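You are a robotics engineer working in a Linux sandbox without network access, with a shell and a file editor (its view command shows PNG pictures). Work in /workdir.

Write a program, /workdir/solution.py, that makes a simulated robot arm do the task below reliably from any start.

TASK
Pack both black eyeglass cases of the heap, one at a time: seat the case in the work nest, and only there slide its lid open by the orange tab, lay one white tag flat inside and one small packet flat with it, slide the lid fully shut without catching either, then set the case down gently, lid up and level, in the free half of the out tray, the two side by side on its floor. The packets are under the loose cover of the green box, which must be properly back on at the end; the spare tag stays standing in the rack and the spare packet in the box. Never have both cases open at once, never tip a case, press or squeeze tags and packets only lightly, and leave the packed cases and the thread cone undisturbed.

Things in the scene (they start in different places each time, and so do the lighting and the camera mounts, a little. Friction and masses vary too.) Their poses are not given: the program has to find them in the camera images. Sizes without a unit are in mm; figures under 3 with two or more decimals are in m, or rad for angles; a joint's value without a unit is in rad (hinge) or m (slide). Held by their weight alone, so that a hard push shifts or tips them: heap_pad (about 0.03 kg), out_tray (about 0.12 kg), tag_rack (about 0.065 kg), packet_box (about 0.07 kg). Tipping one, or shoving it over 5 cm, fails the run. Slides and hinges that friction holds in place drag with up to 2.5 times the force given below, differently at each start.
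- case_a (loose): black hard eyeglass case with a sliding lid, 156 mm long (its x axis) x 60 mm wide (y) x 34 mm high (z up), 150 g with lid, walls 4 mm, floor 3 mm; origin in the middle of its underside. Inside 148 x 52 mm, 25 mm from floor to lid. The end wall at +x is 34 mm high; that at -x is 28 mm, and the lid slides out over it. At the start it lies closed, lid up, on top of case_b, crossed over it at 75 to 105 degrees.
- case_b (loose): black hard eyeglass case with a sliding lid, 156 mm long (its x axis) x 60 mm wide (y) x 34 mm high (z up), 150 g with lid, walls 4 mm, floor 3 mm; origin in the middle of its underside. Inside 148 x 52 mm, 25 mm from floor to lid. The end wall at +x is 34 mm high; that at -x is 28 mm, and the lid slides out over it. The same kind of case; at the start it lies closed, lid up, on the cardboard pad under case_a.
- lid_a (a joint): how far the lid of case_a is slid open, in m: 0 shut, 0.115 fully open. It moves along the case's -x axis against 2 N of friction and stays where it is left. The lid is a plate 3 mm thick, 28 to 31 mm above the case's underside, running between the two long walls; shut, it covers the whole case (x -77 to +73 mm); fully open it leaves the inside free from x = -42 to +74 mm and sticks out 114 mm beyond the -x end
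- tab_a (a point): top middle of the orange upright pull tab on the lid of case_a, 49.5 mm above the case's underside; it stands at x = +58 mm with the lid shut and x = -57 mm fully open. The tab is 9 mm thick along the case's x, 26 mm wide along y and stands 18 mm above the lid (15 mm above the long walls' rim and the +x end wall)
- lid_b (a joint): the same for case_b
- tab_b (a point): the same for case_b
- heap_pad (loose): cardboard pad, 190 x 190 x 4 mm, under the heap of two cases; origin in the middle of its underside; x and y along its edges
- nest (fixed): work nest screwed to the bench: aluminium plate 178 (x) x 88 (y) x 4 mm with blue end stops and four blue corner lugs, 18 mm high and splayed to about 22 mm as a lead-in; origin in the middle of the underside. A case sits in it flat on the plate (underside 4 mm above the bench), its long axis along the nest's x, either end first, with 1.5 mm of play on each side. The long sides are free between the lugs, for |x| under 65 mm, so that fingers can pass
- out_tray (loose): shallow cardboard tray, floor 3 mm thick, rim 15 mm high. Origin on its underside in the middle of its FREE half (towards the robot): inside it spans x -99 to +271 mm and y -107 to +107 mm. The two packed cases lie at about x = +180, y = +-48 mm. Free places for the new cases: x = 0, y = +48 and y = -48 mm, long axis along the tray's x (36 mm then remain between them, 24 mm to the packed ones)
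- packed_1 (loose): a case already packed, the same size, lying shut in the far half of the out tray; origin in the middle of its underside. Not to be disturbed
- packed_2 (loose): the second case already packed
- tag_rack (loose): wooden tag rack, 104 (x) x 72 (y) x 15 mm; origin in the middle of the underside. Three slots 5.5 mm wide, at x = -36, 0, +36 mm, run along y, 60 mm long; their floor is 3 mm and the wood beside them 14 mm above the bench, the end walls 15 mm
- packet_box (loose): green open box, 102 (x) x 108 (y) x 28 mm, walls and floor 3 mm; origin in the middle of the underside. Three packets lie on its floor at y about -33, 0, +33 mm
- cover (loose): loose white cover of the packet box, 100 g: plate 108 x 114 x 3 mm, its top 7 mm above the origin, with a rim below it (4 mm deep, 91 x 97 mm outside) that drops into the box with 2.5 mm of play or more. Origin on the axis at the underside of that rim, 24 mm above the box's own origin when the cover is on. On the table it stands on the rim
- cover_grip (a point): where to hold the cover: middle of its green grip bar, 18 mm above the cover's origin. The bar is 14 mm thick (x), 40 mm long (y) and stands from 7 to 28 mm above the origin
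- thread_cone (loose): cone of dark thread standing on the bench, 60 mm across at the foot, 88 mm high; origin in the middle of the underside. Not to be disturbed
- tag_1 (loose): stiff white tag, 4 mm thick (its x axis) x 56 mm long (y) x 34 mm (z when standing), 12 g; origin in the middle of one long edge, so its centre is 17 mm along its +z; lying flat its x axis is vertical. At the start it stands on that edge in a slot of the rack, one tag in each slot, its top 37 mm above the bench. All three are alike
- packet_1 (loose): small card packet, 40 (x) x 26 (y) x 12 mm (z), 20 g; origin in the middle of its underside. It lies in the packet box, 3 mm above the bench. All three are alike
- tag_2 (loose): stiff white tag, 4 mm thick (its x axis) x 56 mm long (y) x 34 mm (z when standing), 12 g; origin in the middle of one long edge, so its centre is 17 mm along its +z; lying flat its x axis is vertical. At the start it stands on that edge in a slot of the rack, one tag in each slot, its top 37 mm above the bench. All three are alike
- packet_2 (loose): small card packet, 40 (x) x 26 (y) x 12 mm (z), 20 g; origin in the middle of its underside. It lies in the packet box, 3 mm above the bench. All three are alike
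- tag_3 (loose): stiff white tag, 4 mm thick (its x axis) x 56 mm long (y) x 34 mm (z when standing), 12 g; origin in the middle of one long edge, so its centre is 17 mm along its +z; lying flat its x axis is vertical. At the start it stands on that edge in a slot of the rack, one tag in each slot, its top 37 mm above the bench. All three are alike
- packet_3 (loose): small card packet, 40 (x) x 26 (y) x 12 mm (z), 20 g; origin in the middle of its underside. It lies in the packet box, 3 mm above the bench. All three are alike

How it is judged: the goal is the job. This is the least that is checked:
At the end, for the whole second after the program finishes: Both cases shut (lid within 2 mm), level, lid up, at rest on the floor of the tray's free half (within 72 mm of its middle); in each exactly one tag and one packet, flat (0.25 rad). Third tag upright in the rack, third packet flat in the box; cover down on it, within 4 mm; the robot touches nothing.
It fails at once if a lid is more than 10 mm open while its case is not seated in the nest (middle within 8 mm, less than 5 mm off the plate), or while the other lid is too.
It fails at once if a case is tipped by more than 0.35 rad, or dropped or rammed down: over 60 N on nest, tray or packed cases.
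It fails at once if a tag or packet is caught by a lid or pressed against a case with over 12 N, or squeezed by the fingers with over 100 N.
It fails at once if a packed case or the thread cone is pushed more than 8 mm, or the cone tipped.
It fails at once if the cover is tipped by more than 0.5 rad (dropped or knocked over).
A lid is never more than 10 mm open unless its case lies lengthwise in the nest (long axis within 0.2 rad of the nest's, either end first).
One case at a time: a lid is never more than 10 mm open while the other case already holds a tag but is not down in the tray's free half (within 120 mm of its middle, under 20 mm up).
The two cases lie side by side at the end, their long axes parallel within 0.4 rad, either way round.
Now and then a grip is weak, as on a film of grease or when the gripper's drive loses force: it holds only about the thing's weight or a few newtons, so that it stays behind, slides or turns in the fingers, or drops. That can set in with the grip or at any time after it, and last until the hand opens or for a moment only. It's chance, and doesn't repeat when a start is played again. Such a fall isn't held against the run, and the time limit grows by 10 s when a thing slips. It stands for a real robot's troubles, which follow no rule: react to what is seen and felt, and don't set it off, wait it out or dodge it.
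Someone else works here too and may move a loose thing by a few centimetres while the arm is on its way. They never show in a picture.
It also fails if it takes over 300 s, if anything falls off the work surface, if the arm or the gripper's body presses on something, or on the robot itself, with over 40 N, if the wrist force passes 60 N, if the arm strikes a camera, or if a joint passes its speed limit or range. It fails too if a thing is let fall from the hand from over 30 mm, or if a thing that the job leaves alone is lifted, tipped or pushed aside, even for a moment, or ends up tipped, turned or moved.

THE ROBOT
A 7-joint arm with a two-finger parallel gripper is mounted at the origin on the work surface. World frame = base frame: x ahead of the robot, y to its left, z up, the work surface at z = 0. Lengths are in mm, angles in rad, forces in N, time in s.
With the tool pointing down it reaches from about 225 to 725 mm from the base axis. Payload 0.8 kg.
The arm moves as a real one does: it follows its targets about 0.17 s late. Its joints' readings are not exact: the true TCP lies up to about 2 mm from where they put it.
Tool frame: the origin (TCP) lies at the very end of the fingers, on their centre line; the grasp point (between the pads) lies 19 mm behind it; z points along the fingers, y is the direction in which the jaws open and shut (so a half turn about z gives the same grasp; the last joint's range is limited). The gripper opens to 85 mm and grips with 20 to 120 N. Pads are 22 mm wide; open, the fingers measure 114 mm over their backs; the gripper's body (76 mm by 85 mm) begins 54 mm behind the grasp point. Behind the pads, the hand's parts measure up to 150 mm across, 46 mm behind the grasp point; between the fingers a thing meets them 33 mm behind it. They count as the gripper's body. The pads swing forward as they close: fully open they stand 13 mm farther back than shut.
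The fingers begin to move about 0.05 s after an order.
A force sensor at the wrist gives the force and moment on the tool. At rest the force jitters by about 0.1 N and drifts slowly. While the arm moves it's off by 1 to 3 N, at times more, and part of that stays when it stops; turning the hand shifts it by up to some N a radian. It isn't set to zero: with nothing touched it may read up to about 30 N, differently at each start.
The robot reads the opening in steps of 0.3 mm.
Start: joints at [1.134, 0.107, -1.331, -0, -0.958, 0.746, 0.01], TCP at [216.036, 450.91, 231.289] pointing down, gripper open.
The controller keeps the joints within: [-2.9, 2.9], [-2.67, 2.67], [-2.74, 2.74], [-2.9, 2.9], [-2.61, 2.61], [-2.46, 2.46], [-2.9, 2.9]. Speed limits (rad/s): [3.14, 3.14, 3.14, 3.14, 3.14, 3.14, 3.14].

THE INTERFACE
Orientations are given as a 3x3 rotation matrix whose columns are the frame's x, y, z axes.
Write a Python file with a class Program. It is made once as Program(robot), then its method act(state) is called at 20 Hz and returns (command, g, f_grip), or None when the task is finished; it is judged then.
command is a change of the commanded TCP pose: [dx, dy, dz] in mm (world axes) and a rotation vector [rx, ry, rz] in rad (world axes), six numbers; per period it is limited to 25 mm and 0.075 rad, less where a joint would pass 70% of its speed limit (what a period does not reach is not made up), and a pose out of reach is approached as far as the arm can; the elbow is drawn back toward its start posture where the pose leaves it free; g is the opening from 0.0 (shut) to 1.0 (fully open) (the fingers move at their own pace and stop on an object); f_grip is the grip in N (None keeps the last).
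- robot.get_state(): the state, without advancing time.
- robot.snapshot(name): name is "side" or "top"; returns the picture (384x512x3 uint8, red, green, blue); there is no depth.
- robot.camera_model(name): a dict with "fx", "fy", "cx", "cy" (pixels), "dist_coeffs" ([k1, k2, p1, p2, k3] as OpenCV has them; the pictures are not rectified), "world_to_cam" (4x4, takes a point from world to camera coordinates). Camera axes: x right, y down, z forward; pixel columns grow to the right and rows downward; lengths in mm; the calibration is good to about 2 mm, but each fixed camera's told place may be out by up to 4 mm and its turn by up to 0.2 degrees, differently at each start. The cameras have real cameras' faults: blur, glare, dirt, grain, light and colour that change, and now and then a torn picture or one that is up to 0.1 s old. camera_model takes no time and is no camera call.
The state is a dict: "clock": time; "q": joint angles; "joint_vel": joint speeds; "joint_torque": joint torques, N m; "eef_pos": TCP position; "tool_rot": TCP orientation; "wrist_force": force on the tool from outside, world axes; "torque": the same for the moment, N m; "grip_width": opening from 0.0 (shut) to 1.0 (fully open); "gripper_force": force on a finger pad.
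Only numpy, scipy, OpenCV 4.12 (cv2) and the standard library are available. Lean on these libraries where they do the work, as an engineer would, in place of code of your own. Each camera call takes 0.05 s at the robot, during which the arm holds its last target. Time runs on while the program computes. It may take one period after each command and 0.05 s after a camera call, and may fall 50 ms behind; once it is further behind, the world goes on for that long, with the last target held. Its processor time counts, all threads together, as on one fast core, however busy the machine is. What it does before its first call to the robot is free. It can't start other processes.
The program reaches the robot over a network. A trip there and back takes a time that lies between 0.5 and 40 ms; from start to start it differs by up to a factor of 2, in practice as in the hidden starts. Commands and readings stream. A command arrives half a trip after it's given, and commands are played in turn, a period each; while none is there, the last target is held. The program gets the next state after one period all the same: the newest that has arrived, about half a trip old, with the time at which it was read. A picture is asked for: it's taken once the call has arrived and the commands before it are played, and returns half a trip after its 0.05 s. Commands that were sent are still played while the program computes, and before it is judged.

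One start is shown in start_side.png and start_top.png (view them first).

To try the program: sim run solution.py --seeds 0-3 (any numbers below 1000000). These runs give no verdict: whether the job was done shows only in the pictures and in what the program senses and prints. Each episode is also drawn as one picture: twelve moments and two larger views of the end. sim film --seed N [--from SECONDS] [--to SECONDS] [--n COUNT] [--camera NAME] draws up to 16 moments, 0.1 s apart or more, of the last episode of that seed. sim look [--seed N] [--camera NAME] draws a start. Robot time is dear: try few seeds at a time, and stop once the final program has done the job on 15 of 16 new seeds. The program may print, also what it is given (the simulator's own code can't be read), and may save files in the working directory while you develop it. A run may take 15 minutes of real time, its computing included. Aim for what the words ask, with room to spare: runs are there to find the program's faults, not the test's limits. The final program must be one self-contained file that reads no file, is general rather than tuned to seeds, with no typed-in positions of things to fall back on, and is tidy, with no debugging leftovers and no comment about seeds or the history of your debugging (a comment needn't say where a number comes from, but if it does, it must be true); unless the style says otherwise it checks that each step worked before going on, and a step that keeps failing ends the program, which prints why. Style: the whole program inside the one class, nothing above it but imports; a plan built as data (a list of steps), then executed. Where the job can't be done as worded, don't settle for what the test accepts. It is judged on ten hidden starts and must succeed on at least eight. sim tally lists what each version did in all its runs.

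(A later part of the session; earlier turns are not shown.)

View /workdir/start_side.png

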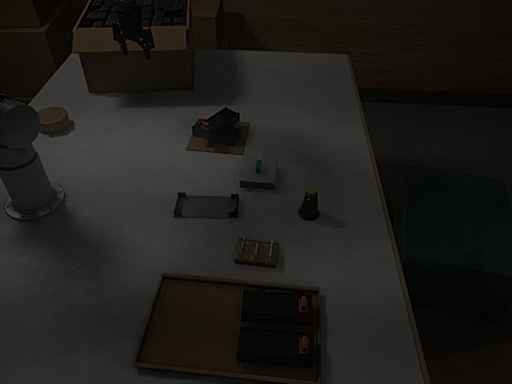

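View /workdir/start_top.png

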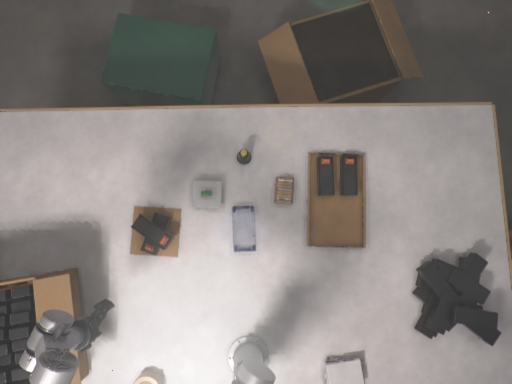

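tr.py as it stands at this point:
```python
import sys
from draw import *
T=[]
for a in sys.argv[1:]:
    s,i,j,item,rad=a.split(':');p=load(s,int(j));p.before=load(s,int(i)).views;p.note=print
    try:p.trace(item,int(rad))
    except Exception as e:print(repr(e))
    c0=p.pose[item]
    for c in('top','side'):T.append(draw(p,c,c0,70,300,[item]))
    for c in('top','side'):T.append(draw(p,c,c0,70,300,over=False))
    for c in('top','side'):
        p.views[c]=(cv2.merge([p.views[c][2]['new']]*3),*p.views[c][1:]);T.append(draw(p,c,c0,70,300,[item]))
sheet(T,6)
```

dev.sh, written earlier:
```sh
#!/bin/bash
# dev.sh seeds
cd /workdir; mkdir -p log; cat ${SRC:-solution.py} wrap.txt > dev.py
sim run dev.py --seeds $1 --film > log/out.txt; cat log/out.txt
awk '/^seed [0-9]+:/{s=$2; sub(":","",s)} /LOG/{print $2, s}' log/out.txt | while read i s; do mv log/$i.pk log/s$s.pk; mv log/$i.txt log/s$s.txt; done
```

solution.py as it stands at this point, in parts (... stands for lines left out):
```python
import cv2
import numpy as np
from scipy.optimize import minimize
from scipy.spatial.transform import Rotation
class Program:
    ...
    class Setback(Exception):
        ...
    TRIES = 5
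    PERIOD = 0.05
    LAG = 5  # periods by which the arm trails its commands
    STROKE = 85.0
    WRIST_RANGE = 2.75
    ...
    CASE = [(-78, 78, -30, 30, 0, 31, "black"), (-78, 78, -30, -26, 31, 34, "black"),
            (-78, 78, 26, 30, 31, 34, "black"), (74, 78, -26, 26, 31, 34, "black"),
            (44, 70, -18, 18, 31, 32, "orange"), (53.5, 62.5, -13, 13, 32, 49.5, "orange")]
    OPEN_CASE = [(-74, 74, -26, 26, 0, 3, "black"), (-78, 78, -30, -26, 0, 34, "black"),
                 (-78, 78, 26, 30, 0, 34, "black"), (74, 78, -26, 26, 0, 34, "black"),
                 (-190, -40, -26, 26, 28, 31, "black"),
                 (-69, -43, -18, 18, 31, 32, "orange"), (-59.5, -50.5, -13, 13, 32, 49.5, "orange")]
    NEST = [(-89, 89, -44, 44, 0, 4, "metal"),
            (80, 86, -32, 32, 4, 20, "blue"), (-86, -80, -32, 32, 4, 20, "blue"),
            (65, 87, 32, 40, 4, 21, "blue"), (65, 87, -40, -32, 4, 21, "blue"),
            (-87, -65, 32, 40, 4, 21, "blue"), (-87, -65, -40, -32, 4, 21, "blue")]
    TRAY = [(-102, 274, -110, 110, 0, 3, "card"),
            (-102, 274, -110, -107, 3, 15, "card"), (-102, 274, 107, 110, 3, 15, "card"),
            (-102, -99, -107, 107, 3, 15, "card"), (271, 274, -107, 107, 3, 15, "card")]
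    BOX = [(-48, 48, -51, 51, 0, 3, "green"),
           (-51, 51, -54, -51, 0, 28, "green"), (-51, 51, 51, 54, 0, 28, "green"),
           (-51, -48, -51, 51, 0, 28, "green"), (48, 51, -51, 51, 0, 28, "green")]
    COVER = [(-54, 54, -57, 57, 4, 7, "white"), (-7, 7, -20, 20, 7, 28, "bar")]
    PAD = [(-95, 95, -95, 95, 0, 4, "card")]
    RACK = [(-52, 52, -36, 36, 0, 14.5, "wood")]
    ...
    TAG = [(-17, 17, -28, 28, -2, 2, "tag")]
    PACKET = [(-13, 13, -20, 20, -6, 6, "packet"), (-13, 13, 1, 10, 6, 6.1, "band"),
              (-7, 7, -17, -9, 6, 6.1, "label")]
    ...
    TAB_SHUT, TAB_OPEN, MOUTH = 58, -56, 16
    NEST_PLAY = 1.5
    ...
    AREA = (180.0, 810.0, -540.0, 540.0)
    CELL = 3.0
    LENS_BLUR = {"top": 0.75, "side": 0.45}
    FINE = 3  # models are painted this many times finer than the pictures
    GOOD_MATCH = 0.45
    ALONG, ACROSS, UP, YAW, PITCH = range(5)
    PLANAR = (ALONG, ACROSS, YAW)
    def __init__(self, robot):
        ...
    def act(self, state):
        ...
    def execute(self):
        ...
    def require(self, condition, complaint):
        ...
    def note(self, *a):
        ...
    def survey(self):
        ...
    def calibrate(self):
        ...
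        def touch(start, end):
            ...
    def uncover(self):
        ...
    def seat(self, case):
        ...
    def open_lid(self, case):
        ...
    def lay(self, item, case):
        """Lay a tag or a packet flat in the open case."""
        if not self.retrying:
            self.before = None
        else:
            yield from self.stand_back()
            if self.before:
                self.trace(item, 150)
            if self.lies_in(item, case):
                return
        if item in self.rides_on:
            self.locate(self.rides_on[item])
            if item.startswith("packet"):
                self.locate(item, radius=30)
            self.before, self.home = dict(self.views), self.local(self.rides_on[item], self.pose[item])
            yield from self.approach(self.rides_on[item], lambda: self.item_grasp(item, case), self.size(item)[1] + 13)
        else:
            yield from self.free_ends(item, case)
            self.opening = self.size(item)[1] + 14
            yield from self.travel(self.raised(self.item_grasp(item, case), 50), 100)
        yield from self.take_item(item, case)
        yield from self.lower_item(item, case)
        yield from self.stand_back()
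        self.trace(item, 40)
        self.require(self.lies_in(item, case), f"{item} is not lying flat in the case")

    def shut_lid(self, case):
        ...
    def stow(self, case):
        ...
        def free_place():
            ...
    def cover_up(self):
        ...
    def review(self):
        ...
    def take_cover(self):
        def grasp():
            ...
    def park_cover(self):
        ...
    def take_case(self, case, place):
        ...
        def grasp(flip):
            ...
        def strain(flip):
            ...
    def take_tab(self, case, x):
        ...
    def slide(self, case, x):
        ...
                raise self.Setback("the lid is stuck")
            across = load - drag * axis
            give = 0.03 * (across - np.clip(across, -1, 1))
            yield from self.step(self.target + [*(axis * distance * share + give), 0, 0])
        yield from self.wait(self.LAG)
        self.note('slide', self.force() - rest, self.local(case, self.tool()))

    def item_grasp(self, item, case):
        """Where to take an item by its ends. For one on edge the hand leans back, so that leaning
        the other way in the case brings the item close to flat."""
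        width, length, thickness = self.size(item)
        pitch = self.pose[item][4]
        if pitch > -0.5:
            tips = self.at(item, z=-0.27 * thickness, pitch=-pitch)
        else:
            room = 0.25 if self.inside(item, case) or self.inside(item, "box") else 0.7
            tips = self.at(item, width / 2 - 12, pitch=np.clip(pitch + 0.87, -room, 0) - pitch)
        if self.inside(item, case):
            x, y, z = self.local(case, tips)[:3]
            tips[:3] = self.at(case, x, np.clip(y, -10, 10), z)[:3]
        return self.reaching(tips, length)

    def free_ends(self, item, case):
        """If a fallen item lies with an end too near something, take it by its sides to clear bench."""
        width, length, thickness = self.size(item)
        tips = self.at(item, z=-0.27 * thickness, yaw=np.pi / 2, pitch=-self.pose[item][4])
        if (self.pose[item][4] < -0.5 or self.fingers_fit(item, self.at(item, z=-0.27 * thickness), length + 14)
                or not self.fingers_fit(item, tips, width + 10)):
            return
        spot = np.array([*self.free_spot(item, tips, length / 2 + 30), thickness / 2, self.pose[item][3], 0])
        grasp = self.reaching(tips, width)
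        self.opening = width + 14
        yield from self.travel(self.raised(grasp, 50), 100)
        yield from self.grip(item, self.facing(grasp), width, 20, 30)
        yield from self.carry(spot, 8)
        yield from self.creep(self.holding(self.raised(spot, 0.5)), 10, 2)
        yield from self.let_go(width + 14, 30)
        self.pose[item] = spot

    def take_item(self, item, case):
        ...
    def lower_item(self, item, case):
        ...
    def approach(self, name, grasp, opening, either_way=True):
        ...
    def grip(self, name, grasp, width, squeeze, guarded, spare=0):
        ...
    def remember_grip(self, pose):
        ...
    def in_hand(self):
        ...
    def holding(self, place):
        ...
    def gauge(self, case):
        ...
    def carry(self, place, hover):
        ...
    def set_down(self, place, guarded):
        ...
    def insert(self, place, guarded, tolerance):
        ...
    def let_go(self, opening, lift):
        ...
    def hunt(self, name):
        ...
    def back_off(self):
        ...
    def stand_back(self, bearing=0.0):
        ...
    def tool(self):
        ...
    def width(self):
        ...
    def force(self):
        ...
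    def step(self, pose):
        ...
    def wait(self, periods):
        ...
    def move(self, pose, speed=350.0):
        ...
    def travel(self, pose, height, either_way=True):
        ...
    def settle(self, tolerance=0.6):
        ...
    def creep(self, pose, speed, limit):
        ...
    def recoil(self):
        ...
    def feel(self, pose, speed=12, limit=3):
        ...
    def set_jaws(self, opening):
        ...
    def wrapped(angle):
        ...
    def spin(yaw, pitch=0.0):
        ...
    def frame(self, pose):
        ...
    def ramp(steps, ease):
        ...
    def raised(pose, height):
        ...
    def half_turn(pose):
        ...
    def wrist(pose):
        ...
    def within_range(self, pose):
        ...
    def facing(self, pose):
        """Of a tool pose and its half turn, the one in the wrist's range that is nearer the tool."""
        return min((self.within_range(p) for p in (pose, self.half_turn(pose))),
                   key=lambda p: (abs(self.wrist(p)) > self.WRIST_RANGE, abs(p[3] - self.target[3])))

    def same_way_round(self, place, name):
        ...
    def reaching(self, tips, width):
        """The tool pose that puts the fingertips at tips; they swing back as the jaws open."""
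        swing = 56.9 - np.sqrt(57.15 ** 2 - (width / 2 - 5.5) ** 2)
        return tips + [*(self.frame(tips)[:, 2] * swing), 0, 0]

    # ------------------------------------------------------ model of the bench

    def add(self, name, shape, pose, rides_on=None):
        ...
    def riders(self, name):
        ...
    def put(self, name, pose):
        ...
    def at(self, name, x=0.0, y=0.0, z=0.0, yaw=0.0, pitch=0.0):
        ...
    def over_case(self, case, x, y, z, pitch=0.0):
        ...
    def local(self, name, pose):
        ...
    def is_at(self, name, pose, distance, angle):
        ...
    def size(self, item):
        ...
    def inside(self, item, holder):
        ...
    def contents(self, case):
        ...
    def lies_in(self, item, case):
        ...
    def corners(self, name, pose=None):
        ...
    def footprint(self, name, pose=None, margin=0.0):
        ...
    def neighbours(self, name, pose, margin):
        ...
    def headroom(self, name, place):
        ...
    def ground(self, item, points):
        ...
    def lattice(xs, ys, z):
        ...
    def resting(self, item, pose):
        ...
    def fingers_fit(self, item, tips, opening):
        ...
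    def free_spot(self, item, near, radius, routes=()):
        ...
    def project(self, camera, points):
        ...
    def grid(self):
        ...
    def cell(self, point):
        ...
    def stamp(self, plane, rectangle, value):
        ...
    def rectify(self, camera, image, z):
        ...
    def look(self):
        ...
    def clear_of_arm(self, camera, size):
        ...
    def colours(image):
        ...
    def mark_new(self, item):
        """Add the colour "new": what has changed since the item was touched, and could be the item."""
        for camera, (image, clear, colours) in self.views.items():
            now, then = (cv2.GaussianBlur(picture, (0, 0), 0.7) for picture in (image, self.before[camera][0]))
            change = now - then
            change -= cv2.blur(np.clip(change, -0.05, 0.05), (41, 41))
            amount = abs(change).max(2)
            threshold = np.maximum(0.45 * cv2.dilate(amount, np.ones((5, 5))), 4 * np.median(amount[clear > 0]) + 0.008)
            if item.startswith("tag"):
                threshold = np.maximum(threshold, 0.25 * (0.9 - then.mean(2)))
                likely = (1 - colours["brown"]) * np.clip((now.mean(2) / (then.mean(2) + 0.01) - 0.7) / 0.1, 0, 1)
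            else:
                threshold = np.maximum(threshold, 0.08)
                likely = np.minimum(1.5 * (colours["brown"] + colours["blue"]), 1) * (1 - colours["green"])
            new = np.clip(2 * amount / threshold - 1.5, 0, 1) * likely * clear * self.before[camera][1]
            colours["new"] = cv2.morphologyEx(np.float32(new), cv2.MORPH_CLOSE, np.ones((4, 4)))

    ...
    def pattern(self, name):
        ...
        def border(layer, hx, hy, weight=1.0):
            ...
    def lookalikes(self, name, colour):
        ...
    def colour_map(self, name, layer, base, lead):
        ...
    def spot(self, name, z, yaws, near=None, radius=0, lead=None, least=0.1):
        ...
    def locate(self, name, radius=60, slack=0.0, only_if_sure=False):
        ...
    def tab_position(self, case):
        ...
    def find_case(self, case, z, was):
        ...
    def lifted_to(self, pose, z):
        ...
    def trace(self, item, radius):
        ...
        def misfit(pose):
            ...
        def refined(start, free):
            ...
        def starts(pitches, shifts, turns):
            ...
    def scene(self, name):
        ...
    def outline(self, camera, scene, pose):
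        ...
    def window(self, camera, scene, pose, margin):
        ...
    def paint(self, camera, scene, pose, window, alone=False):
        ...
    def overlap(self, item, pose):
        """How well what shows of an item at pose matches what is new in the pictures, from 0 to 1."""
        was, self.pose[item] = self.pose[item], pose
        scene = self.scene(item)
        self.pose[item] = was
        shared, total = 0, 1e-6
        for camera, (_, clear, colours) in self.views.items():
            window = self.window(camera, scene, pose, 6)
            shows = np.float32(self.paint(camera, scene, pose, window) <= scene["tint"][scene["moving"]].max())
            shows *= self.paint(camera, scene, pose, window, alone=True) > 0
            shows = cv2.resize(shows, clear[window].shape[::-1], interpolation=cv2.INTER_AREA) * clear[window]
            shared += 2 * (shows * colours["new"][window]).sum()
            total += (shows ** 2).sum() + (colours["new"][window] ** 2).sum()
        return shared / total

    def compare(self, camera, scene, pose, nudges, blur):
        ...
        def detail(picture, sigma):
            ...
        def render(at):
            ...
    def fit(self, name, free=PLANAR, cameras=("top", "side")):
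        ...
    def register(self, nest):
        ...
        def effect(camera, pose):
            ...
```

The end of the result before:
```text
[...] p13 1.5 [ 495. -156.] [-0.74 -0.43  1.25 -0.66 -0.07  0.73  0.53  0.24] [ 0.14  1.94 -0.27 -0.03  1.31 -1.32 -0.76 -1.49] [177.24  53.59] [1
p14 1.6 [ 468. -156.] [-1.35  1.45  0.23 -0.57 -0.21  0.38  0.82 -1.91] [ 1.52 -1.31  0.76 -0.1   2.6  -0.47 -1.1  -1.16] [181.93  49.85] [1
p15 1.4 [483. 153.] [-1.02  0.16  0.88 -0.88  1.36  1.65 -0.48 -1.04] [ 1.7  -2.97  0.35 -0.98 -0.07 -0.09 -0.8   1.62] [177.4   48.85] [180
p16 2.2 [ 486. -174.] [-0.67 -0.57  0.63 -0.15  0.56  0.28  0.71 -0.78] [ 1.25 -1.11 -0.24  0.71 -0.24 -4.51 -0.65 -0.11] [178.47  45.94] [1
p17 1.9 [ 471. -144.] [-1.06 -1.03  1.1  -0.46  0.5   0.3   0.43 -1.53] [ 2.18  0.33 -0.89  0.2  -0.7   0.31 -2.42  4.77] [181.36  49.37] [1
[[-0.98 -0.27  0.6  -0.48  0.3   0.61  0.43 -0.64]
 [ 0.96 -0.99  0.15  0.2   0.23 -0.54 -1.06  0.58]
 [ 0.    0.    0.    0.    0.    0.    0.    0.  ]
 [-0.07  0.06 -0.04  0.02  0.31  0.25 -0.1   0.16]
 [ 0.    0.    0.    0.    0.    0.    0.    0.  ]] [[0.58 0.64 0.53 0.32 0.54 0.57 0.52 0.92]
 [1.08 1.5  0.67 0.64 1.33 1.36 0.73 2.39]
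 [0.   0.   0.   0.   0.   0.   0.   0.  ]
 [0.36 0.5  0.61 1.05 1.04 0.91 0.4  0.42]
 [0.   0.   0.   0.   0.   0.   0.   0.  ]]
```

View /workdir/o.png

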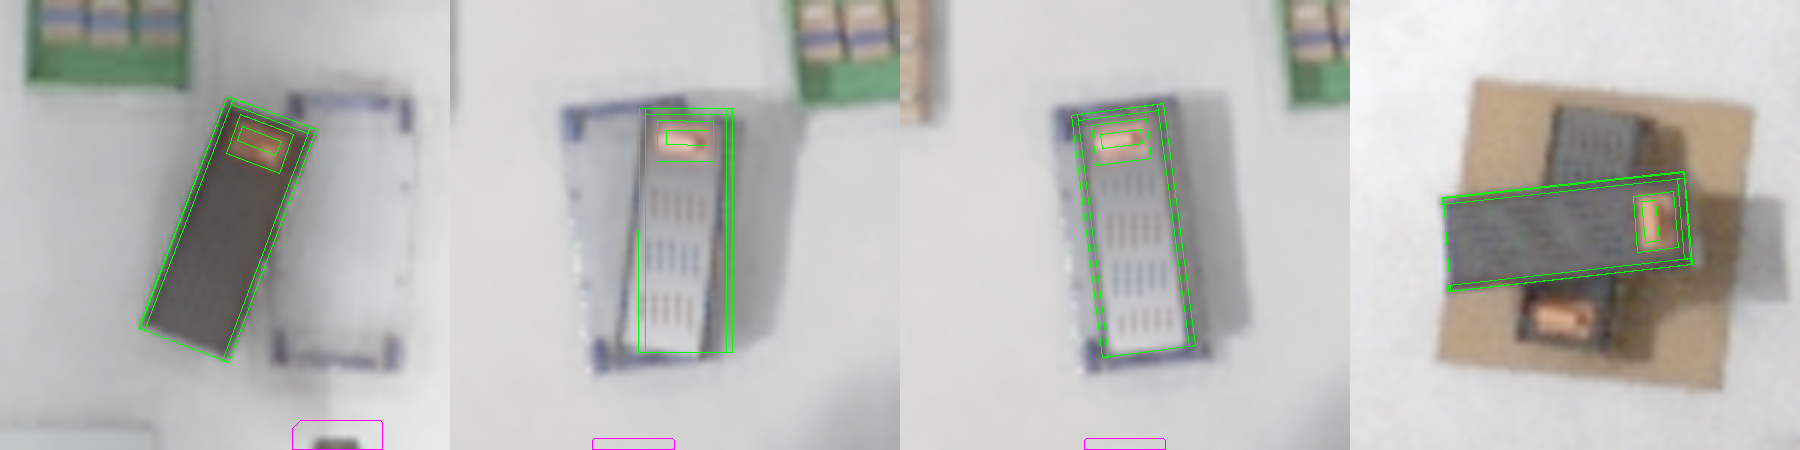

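```bash
cd /workdir; echo "{'case_a':[1.9],'tag_1':[2.0],'packet_2':[1.5],'tag_2':[0.9]}" > inject.txt; ./dev.sh 4-5; for s in 4 5; do grep -E 'INJECT|FAIL|trace|felt|insert|lower|grip|seated' log/s$s.txt | cut -c1-230; echo; done
```

```text
seed 4: ran (260.93 s, 5.49 s of it while the program computed)
  peaks (forces smoothed over 0.04 s; joint_speed as a share of its limit): {'wrist_N': 16.57, 'joint_speed': 0.5}
  printed:
    32 s, seat case_a: case_a slipped out of the fingers
    71 s, lay tag_1 case_a: tag_1 slipped out of the fingers
    102 s, lay packet_2 case_a: packet_2 slipped out of the fingers
    171 s, lay tag_2 case_b: tag_2 slipped out of the fingers
    180 s, lay tag_2 case_b: gripped 0 mm, not 56 mm
    190 s, lay tag_2 case_b: gripped 41 mm, not 56 mm
    Done after 259 s.
    LOG 110041
seed 5: ran (116.8 s, 3.69 s of it while the program computed)
  peaks (forces smoothed over 0.04 s; joint_speed as a share of its limit): {'wrist_N': 23.64, 'joint_speed': 0.44}
  printed:
    35 s, seat case_a: case_a slipped out of the fingers
    73 s, lay tag_1 case_a: tag_1 slipped out of the fingers
    89 s, lay tag_1 case_a: gripped 44 mm, not 56 mm
    98 s, lay tag_1 case_a: gripped 44 mm, not 56 mm
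    107 s, lay tag_1 case_a: gripped 45 mm, not 56 mm
    116 s, lay tag_1 case_a: gripped 43 mm, not 56 mm
    Stopped: lay tag_1 case_a failed 5 times.
    LOG 21087
seed 4 drawn, picture: /workdir/pics/film_31_4.png
seed 5 drawn, picture: /workdir/pics/film_31_5.png
2 run
19.4 grip 12.86 42.15 [ 0.18  0.19  0.42 -0.    0.  ]
29.9 grip 58.57 58.37 [0.35 0.55 0.69 0.   0.  ]
31.8 INJECT case_a [496.94 123.16  85.84  -0.53  -0.  ]
43.7 felt [np.float64(37.4958223907842), np.float64(45.79823055003974)] [491.51  73.85  11.34  -0.36  -0.14]
47.7 grip 58.85 55.70 [ 0.66  0.3   0.53  0.   -0.  ]
51.9 insert 0 0 0.77
53.7 seated 0.77 [-0.49 -0.63  4.   -0.    0.  ]
57.1 grip 8.21 25.16 [ 0.08  0.06  0.33 -0.    0.  ]
68.2 grip 53.65 20.91 [ 0.09 -0.27  0.6  -0.    0.  ]
70.3 INJECT tag_1 [ 579.9  -119.6    85.44   -2.61    0.43]
73.6 trace flat [589.42 -86.17   2.     0.67   0.  ] 0.18
77.5 grip 32.30 19.95 [ 0.2  -0.08  0.39 -0.   -0.  ]
86.5 grip 54.19 21.28 [ 0.33  0.06  0.52  0.   -0.  ]
92.2 lower False [15.52  0.42  1.72  1.57  0.  ]
95.3 trace flat [500.55  -2.33   9.    -1.59   0.  ] 0.08
100.2 grip 39.14 20.38 [0.17 0.28 0.34 0.   0.  ]
101.8 INJECT packet_2 [590.01 110.6   87.92   1.56   0.  ]
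105.0 trace flat [554.17  58.36   6.     1.25   0.  ] 0.21
108.6 grip 41.88 19.04 [ 0.66  0.32  0.7  -0.   -0.  ]
114.0 lower False [11.35 -2.53 10.47  1.57  0.  ]
117.0 trace flat [499.22  -0.88  17.    -1.36   0.  ] 0.15
119.7 grip 8.21 25.14 [ 0.18  0.04  0.3  -0.    0.  ]
131.0 grip 58.85 60.13 [-0.22  0.11  0.5   0.    0.  ]
146.5 grip 58.85 59.18 [0.49 0.97 0.75 0.   0.  ]
153.4 insert 0 0 0.14
155.2 seated 0.14 [-1.41 -0.68  4.   -0.    0.  ]
158.6 grip 8.21 25.10 [-0.02  0.1   0.32  0.    0.  ]
169.7 grip 53.65 20.95 [ 0.07 -0.25  0.56 -0.   -0.  ]
170.6 INJECT tag_2 [ 641.87 -158.03   73.84    0.18   -0.7 ]
175.2 trace flat [ 620.1  -161.49   16.5     0.11    0.  ] 0.56
175.2 trace free [ 623.22 -167.64   31.61    0.07   -1.42] 0.32
180.5 grip 0.00 0.00 [-0.17 -0.01  0.09 -0.    0.  ]
180.5 FAIL gripped 0 mm, not 56 mm
185.1 trace flat [ 637.13 -182.02   16.5     0.16    0.  ] 0.28
185.1 trace free [ 637.93 -183.69   25.31    0.24   -0.57] 0.25
189.7 grip 40.78 19.35 [ 3.41 -2.71  6.18 -0.   -0.01]
189.7 FAIL gripped 41 mm, not 56 mm
193.5 trace flat [ 634.06 -162.05   16.5     0.11    0.  ] 0.24
193.5 trace free [ 635.6  -162.28   18.99    0.19    0.15] 0.24
197.8 grip 54.19 20.64 [ 0.75 -0.17  0.91 -0.   -0.  ]
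203.9 lower False [15.51  0.89  2.1   1.57 -0.  ]
207.0 trace flat [500.94   1.24   9.    -1.54   0.  ] 0.08
212.0 grip 39.14 20.35 [0.12 0.33 0.34 0.   0.  ]
217.7 lower False [11.56  0.8  10.12  1.57  0.  ]
220.7 trace flat [500.    -4.43  17.    -1.84   0.  ] 0.18
223.4 grip 8.21 25.15 [ 0.11  0.15  0.29 -0.    0.  ]
234.7 grip 58.85 59.36 [-0.22  0.    0.53  0.    0.  ]
248.9 grip 12.86 42.37 [ 0.29  0.44  0.35 -0.    0.  ]
255.2 insert 0 0 0.26

19.6 grip 12.86 42.14 [ 0.21 -0.2   0.38  0.    0.  ]
32.5 grip 58.57 57.95 [ 0.45 -0.82  0.84 -0.   -0.  ]
34.4 INJECT case_a [500.47 -73.2   85.82  -0.22  -0.  ]
46.3 felt [np.float64(50.1932100386583), np.float64(48.16891485186384)] [501.8  -21.05  18.01   0.2    0.03]
50.4 grip 60.49 53.87 [ 3.08  0.19  2.08  0.   -0.01]
53.8 insert 0 0 2.56
55.6 seated 2.56 [ 1.63  0.4   4.   -0.01  0.  ]
59.0 grip 8.21 25.24 [ 0.13  0.12  0.36 -0.    0.  ]
70.3 grip 53.92 21.00 [ 0.19  0.4   0.67  0.   -0.  ]
72.4 INJECT tag_1 [575.26 119.05  85.37  -0.36  -0.44]
75.7 trace flat [561.29  84.16   2.     0.04   0.  ] 0.37
75.7 trace free [561.37  83.53   3.33   0.02   0.08] 0.37
80.2 grip 32.30 19.93 [ 0.34  0.13  0.47 -0.    0.  ]
89.2 grip 44.07 20.86 [ 3.85  0.45  5.1   0.   -0.01]
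89.2 FAIL gripped 44 mm, not 56 mm
93.2 trace flat [477.31 105.18   2.     0.12   0.  ] 0.30
93.2 trace free [477.28 103.67   3.51   0.1    0.09] 0.30
97.9 grip 43.79 20.64 [ 4.24  1.28  5.14 -0.   -0.01]
97.9 FAIL gripped 44 mm, not 56 mm
101.9 trace flat [474.67 117.54   2.     0.04   0.  ] 0.30
101.9 trace free [475.81 117.43   2.4    0.1    0.02] 0.30
106.7 grip 44.62 20.50 [ 3.14  2.12  4.89  0.   -0.01]
106.7 FAIL gripped 45 mm, not 56 mm
110.7 trace flat [471.59 127.15   2.     0.1    0.  ] 0.30
110.7 trace free [471.75 127.02   2.33   0.12   0.02] 0.30
115.5 grip 42.97 21.39 [ 4.17  1.25  5.25 -0.   -0.01]
115.5 FAIL gripped 43 mm, not 56 mm
```

```bash
cd /workdir; grep -E 'LOOK|trace flat|INJ' log/s5.txt | tail -14 | cut -c1-60;  grep -E 'LOOK|trace flat|INJ' log/s4.txt | sed -n '28,40p' | cut -c1-60
```

```text
47.9 LOOK 5
51.8 LOOK 6
55.6 LOOK 7
64.7 LOOK 8
68.2 LOOK 9
72.4 INJECT tag_1 [575.26 119.05  85.37  -0.36  -0.44]
75.7 LOOK 10
75.7 trace flat [561.29  84.16   2.     0.04   0.  ] 0.37
93.2 LOOK 11
93.2 trace flat [477.31 105.18   2.     0.12   0.  ] 0.30
101.9 LOOK 12
101.9 trace flat [474.67 117.54   2.     0.04   0.  ] 0.30
110.7 LOOK 13
110.7 trace flat [471.59 127.15   2.     0.1    0.  ] 0.30
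155.2 LOOK 20
164.4 LOOK 21
167.6 LOOK 22
170.6 INJECT tag_2 [ 641.87 -158.03   73.84    0.18   -0.7 ]
175.2 LOOK 23
175.2 trace flat [ 620.1  -161.49   16.5     0.11    0.  ] 0
185.1 LOOK 24
185.1 trace flat [ 637.13 -182.02   16.5     0.16    0.  ] 0
193.5 LOOK 25
193.5 trace flat [ 634.06 -162.05   16.5     0.11    0.  ] 0
207.0 LOOK 26
207.0 trace flat [500.94   1.24   9.    -1.54   0.  ] 0.08
209.8 LOOK 27
```

```bash
cd /workdir; python3 tr.py 5:8:10:tag_1:150 5:8:11:tag_1:150 5:8:12:tag_1:150 4:21:23:tag_2:150 4:21:24:tag_2:150 4:21:25:tag_2:150 >/dev/null
```

View /workdir/o.png

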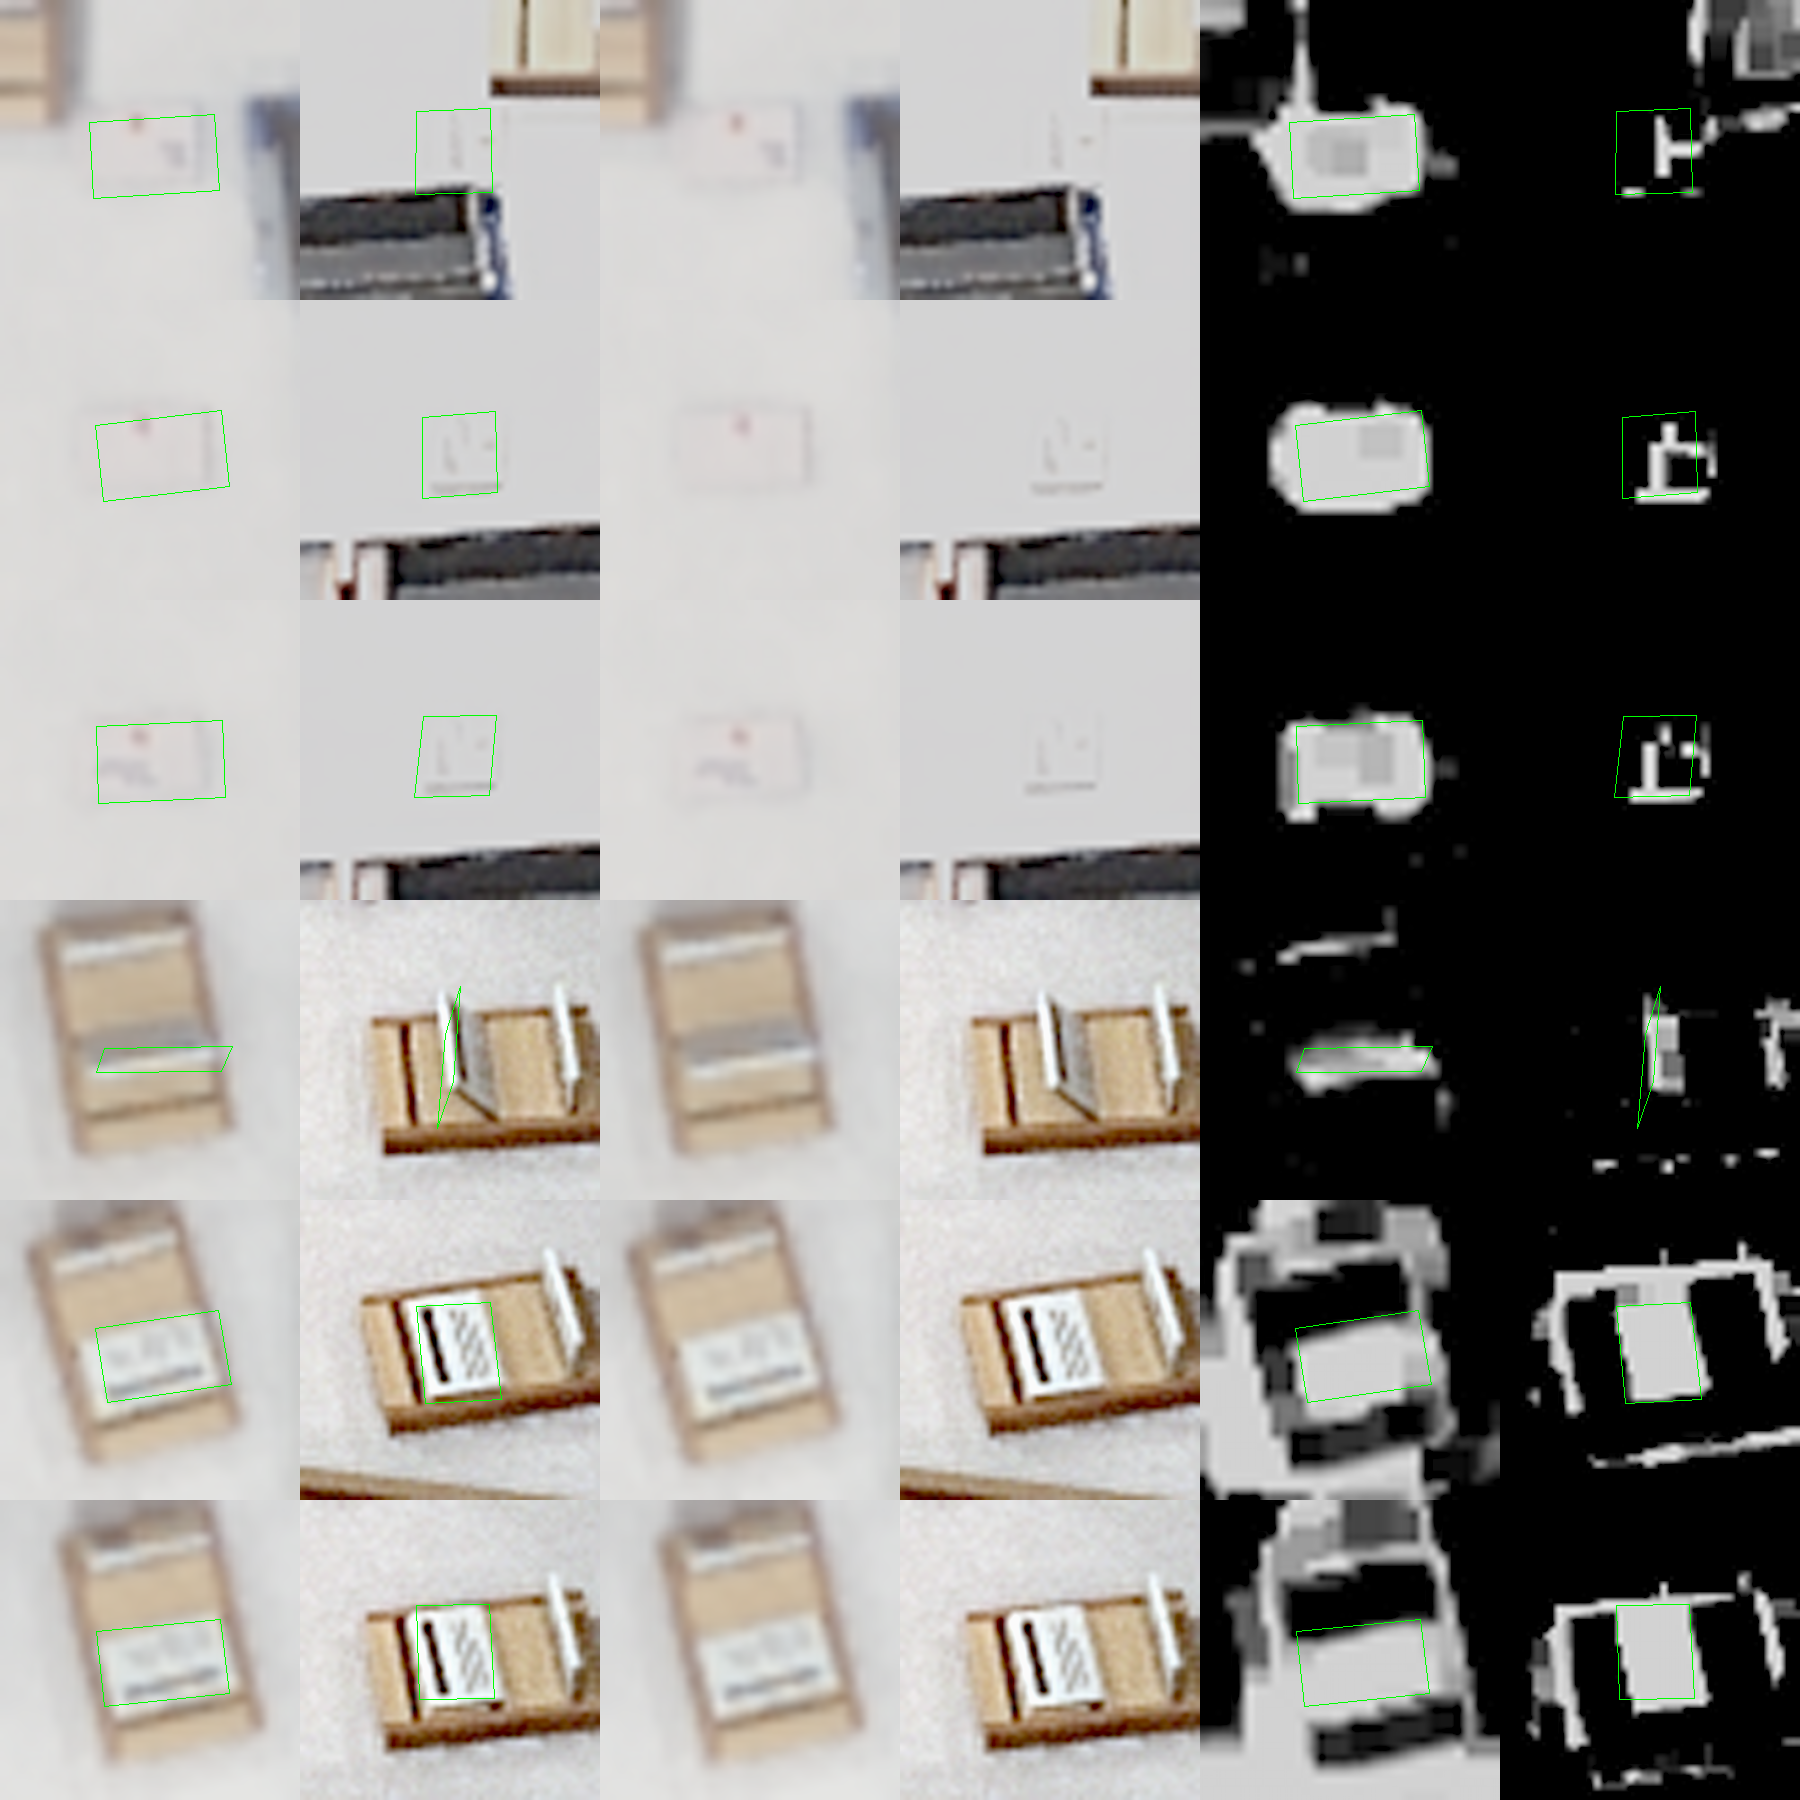

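```bash
cd /workdir; python3 - <<'E'
s=open('solution.py').read()
def rep(a,b):
    global s
    assert s.count(a)==1,(s.count(a),a)
    s=s.replace(a,b)
rep('''            colours["new"] = cv2.morphologyEx(np.float32(new), cv2.MORPH_CLOSE, np.ones((4, 4)))''','''            new = cv2.morphologyEx(np.float32(new), cv2.MORPH_CLOSE, np.ones((3, 3)))
            colours["new"] = cv2.GaussianBlur(new, (0, 0), 0.7)''')
rep('''            shows = cv2.resize(shows, clear[window].shape[::-1], interpolation=cv2.INTER_AREA) * clear[window]
''','''            shows = cv2.resize(shows, clear[window].shape[::-1], interpolation=cv2.INTER_AREA)
            shows = cv2.GaussianBlur(shows, (0, 0), 1.0) * clear[window]
''')
rep("(abs(self.wrist(p)) > self.WRIST_RANGE, abs","(abs(self.wrist(p)) + abs(p[4]) > self.WRIST_RANGE, abs")
rep('''            yield from self.free_ends(item, case)
            self.opening = self.size(item)[1] + 14
''','''            yield from self.free_ends(item)
            length = self.size(item)[1]
            roomy = self.fingers_fit(item, self.item_tips(item, case), length + 24)
            self.opening = length + (24 if roomy else 14)
''')
rep("def free_ends(self, item, case):","def free_ends(self, item):")
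rep('''    def item_grasp(self, item, case):
        """Where to take''','''    def item_tips(self, item, case):
        """Where to take''')
rep('''        width, length, thickness = self.size(item)
        pitch = self.pose[item][4]
        if pitch > -0.5:''','''        width, _, thickness = self.size(item)
        pitch = self.pose[item][4]
        if pitch > -0.5:''')
rep('''        return self.reaching(tips, length)
''','''        return tips

    def item_grasp(self, item, case):
        return self.reaching(self.item_tips(item, case), self.size(item)[1])
''')
rep('''            if self.before:
                self.trace(item, 150)
''','''            self.locate("rack" if item.startswith("tag") else "box", only_if_sure=True)
            if self.before:
                self.trace(item, 150)
''')
open('solution.py','w').write(s)
E
python3 tr.py 5:8:10:tag_1:150 5:8:11:tag_1:150 4:21:23:tag_2:150 4:21:24:tag_2:150 2:8:10:tag_1:40 3:19:21:packet_3:40 | grep trace; echo '{}' > inject.txt; ./dev.sh 6-9
```

View /workdir/o.png

```text
trace flat [563.04  94.13   2.    -0.01   0.  ] 0.36366987228393555
trace free [562.22  95.73   6.87  -0.5   -0.3 ] 0.35301923751831055
trace flat [479.54 109.75   2.     0.09   0.  ] 0.24421989917755127
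trace free [479.95 109.47   2.02   0.05  -0.  ] 0.24551427364349365
trace flat [ 624.77 -157.67   16.5     0.09    0.  ] 0.5675793886184692
trace free [ 622.44 -163.46   31.55    0.11   -1.54] 0.18423247337341309
trace flat [ 635.13 -176.87   16.5     0.08    0.  ] 0.21453481912612915
trace flat [518.28   0.42   9.     1.47   0.  ] 0.0158652663230896
trace flat [503.05  -7.    17.     1.39   0.  ] 0.12771373987197876
seed 6: ran (213.32 s, 4.46 s of it while the program computed)
  peaks (forces smoothed over 0.04 s; joint_speed as a share of its limit): {'wrist_N': 9.41, 'joint_speed': 0.63}
  printed:
    92 s, stow case_a: case_a slipped out of the fingers
    101 s, stow case_a: the hand ran into something
    Done after 212 s.
    LOG 48385
seed 7: ran (210.06 s, 4.01 s of it while the program computed)
  peaks (forces smoothed over 0.04 s; joint_speed as a share of its limit): {'wrist_N': 9.52, 'joint_speed': 0.69}
  printed:
    95 s, stow case_a: case_a slipped out of the fingers
    Done after 208 s.
    LOG 26108
seed 8: ran (200.81 s, 3.48 s of it while the program computed)
  peaks (forces smoothed over 0.04 s; joint_speed as a share of its limit): {'wrist_N': 9.57, 'joint_speed': 0.68}
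  printed:
    Done after 199 s.
    LOG 2042
seed 9: ran (200.8 s, 3.81 s of it while the program computed)
  peaks (forces smoothed over 0.04 s; joint_speed as a share of its limit): {'wrist_N': 9.19, 'joint_speed': 0.44}
  printed:
    162 s, shut_lid case_b: felt nothing where something should be
    Done after 199 s.
    LOG 48412
seed 6 drawn, picture: /workdir/pics/film_35_6.png
seed 7 drawn, picture: /workdir/pics/film_35_7.png
seed 8 drawn, picture: /workdir/pics/film_35_8.png
seed 9 drawn, picture: /workdir/pics/film_35_9.png
4 run
```

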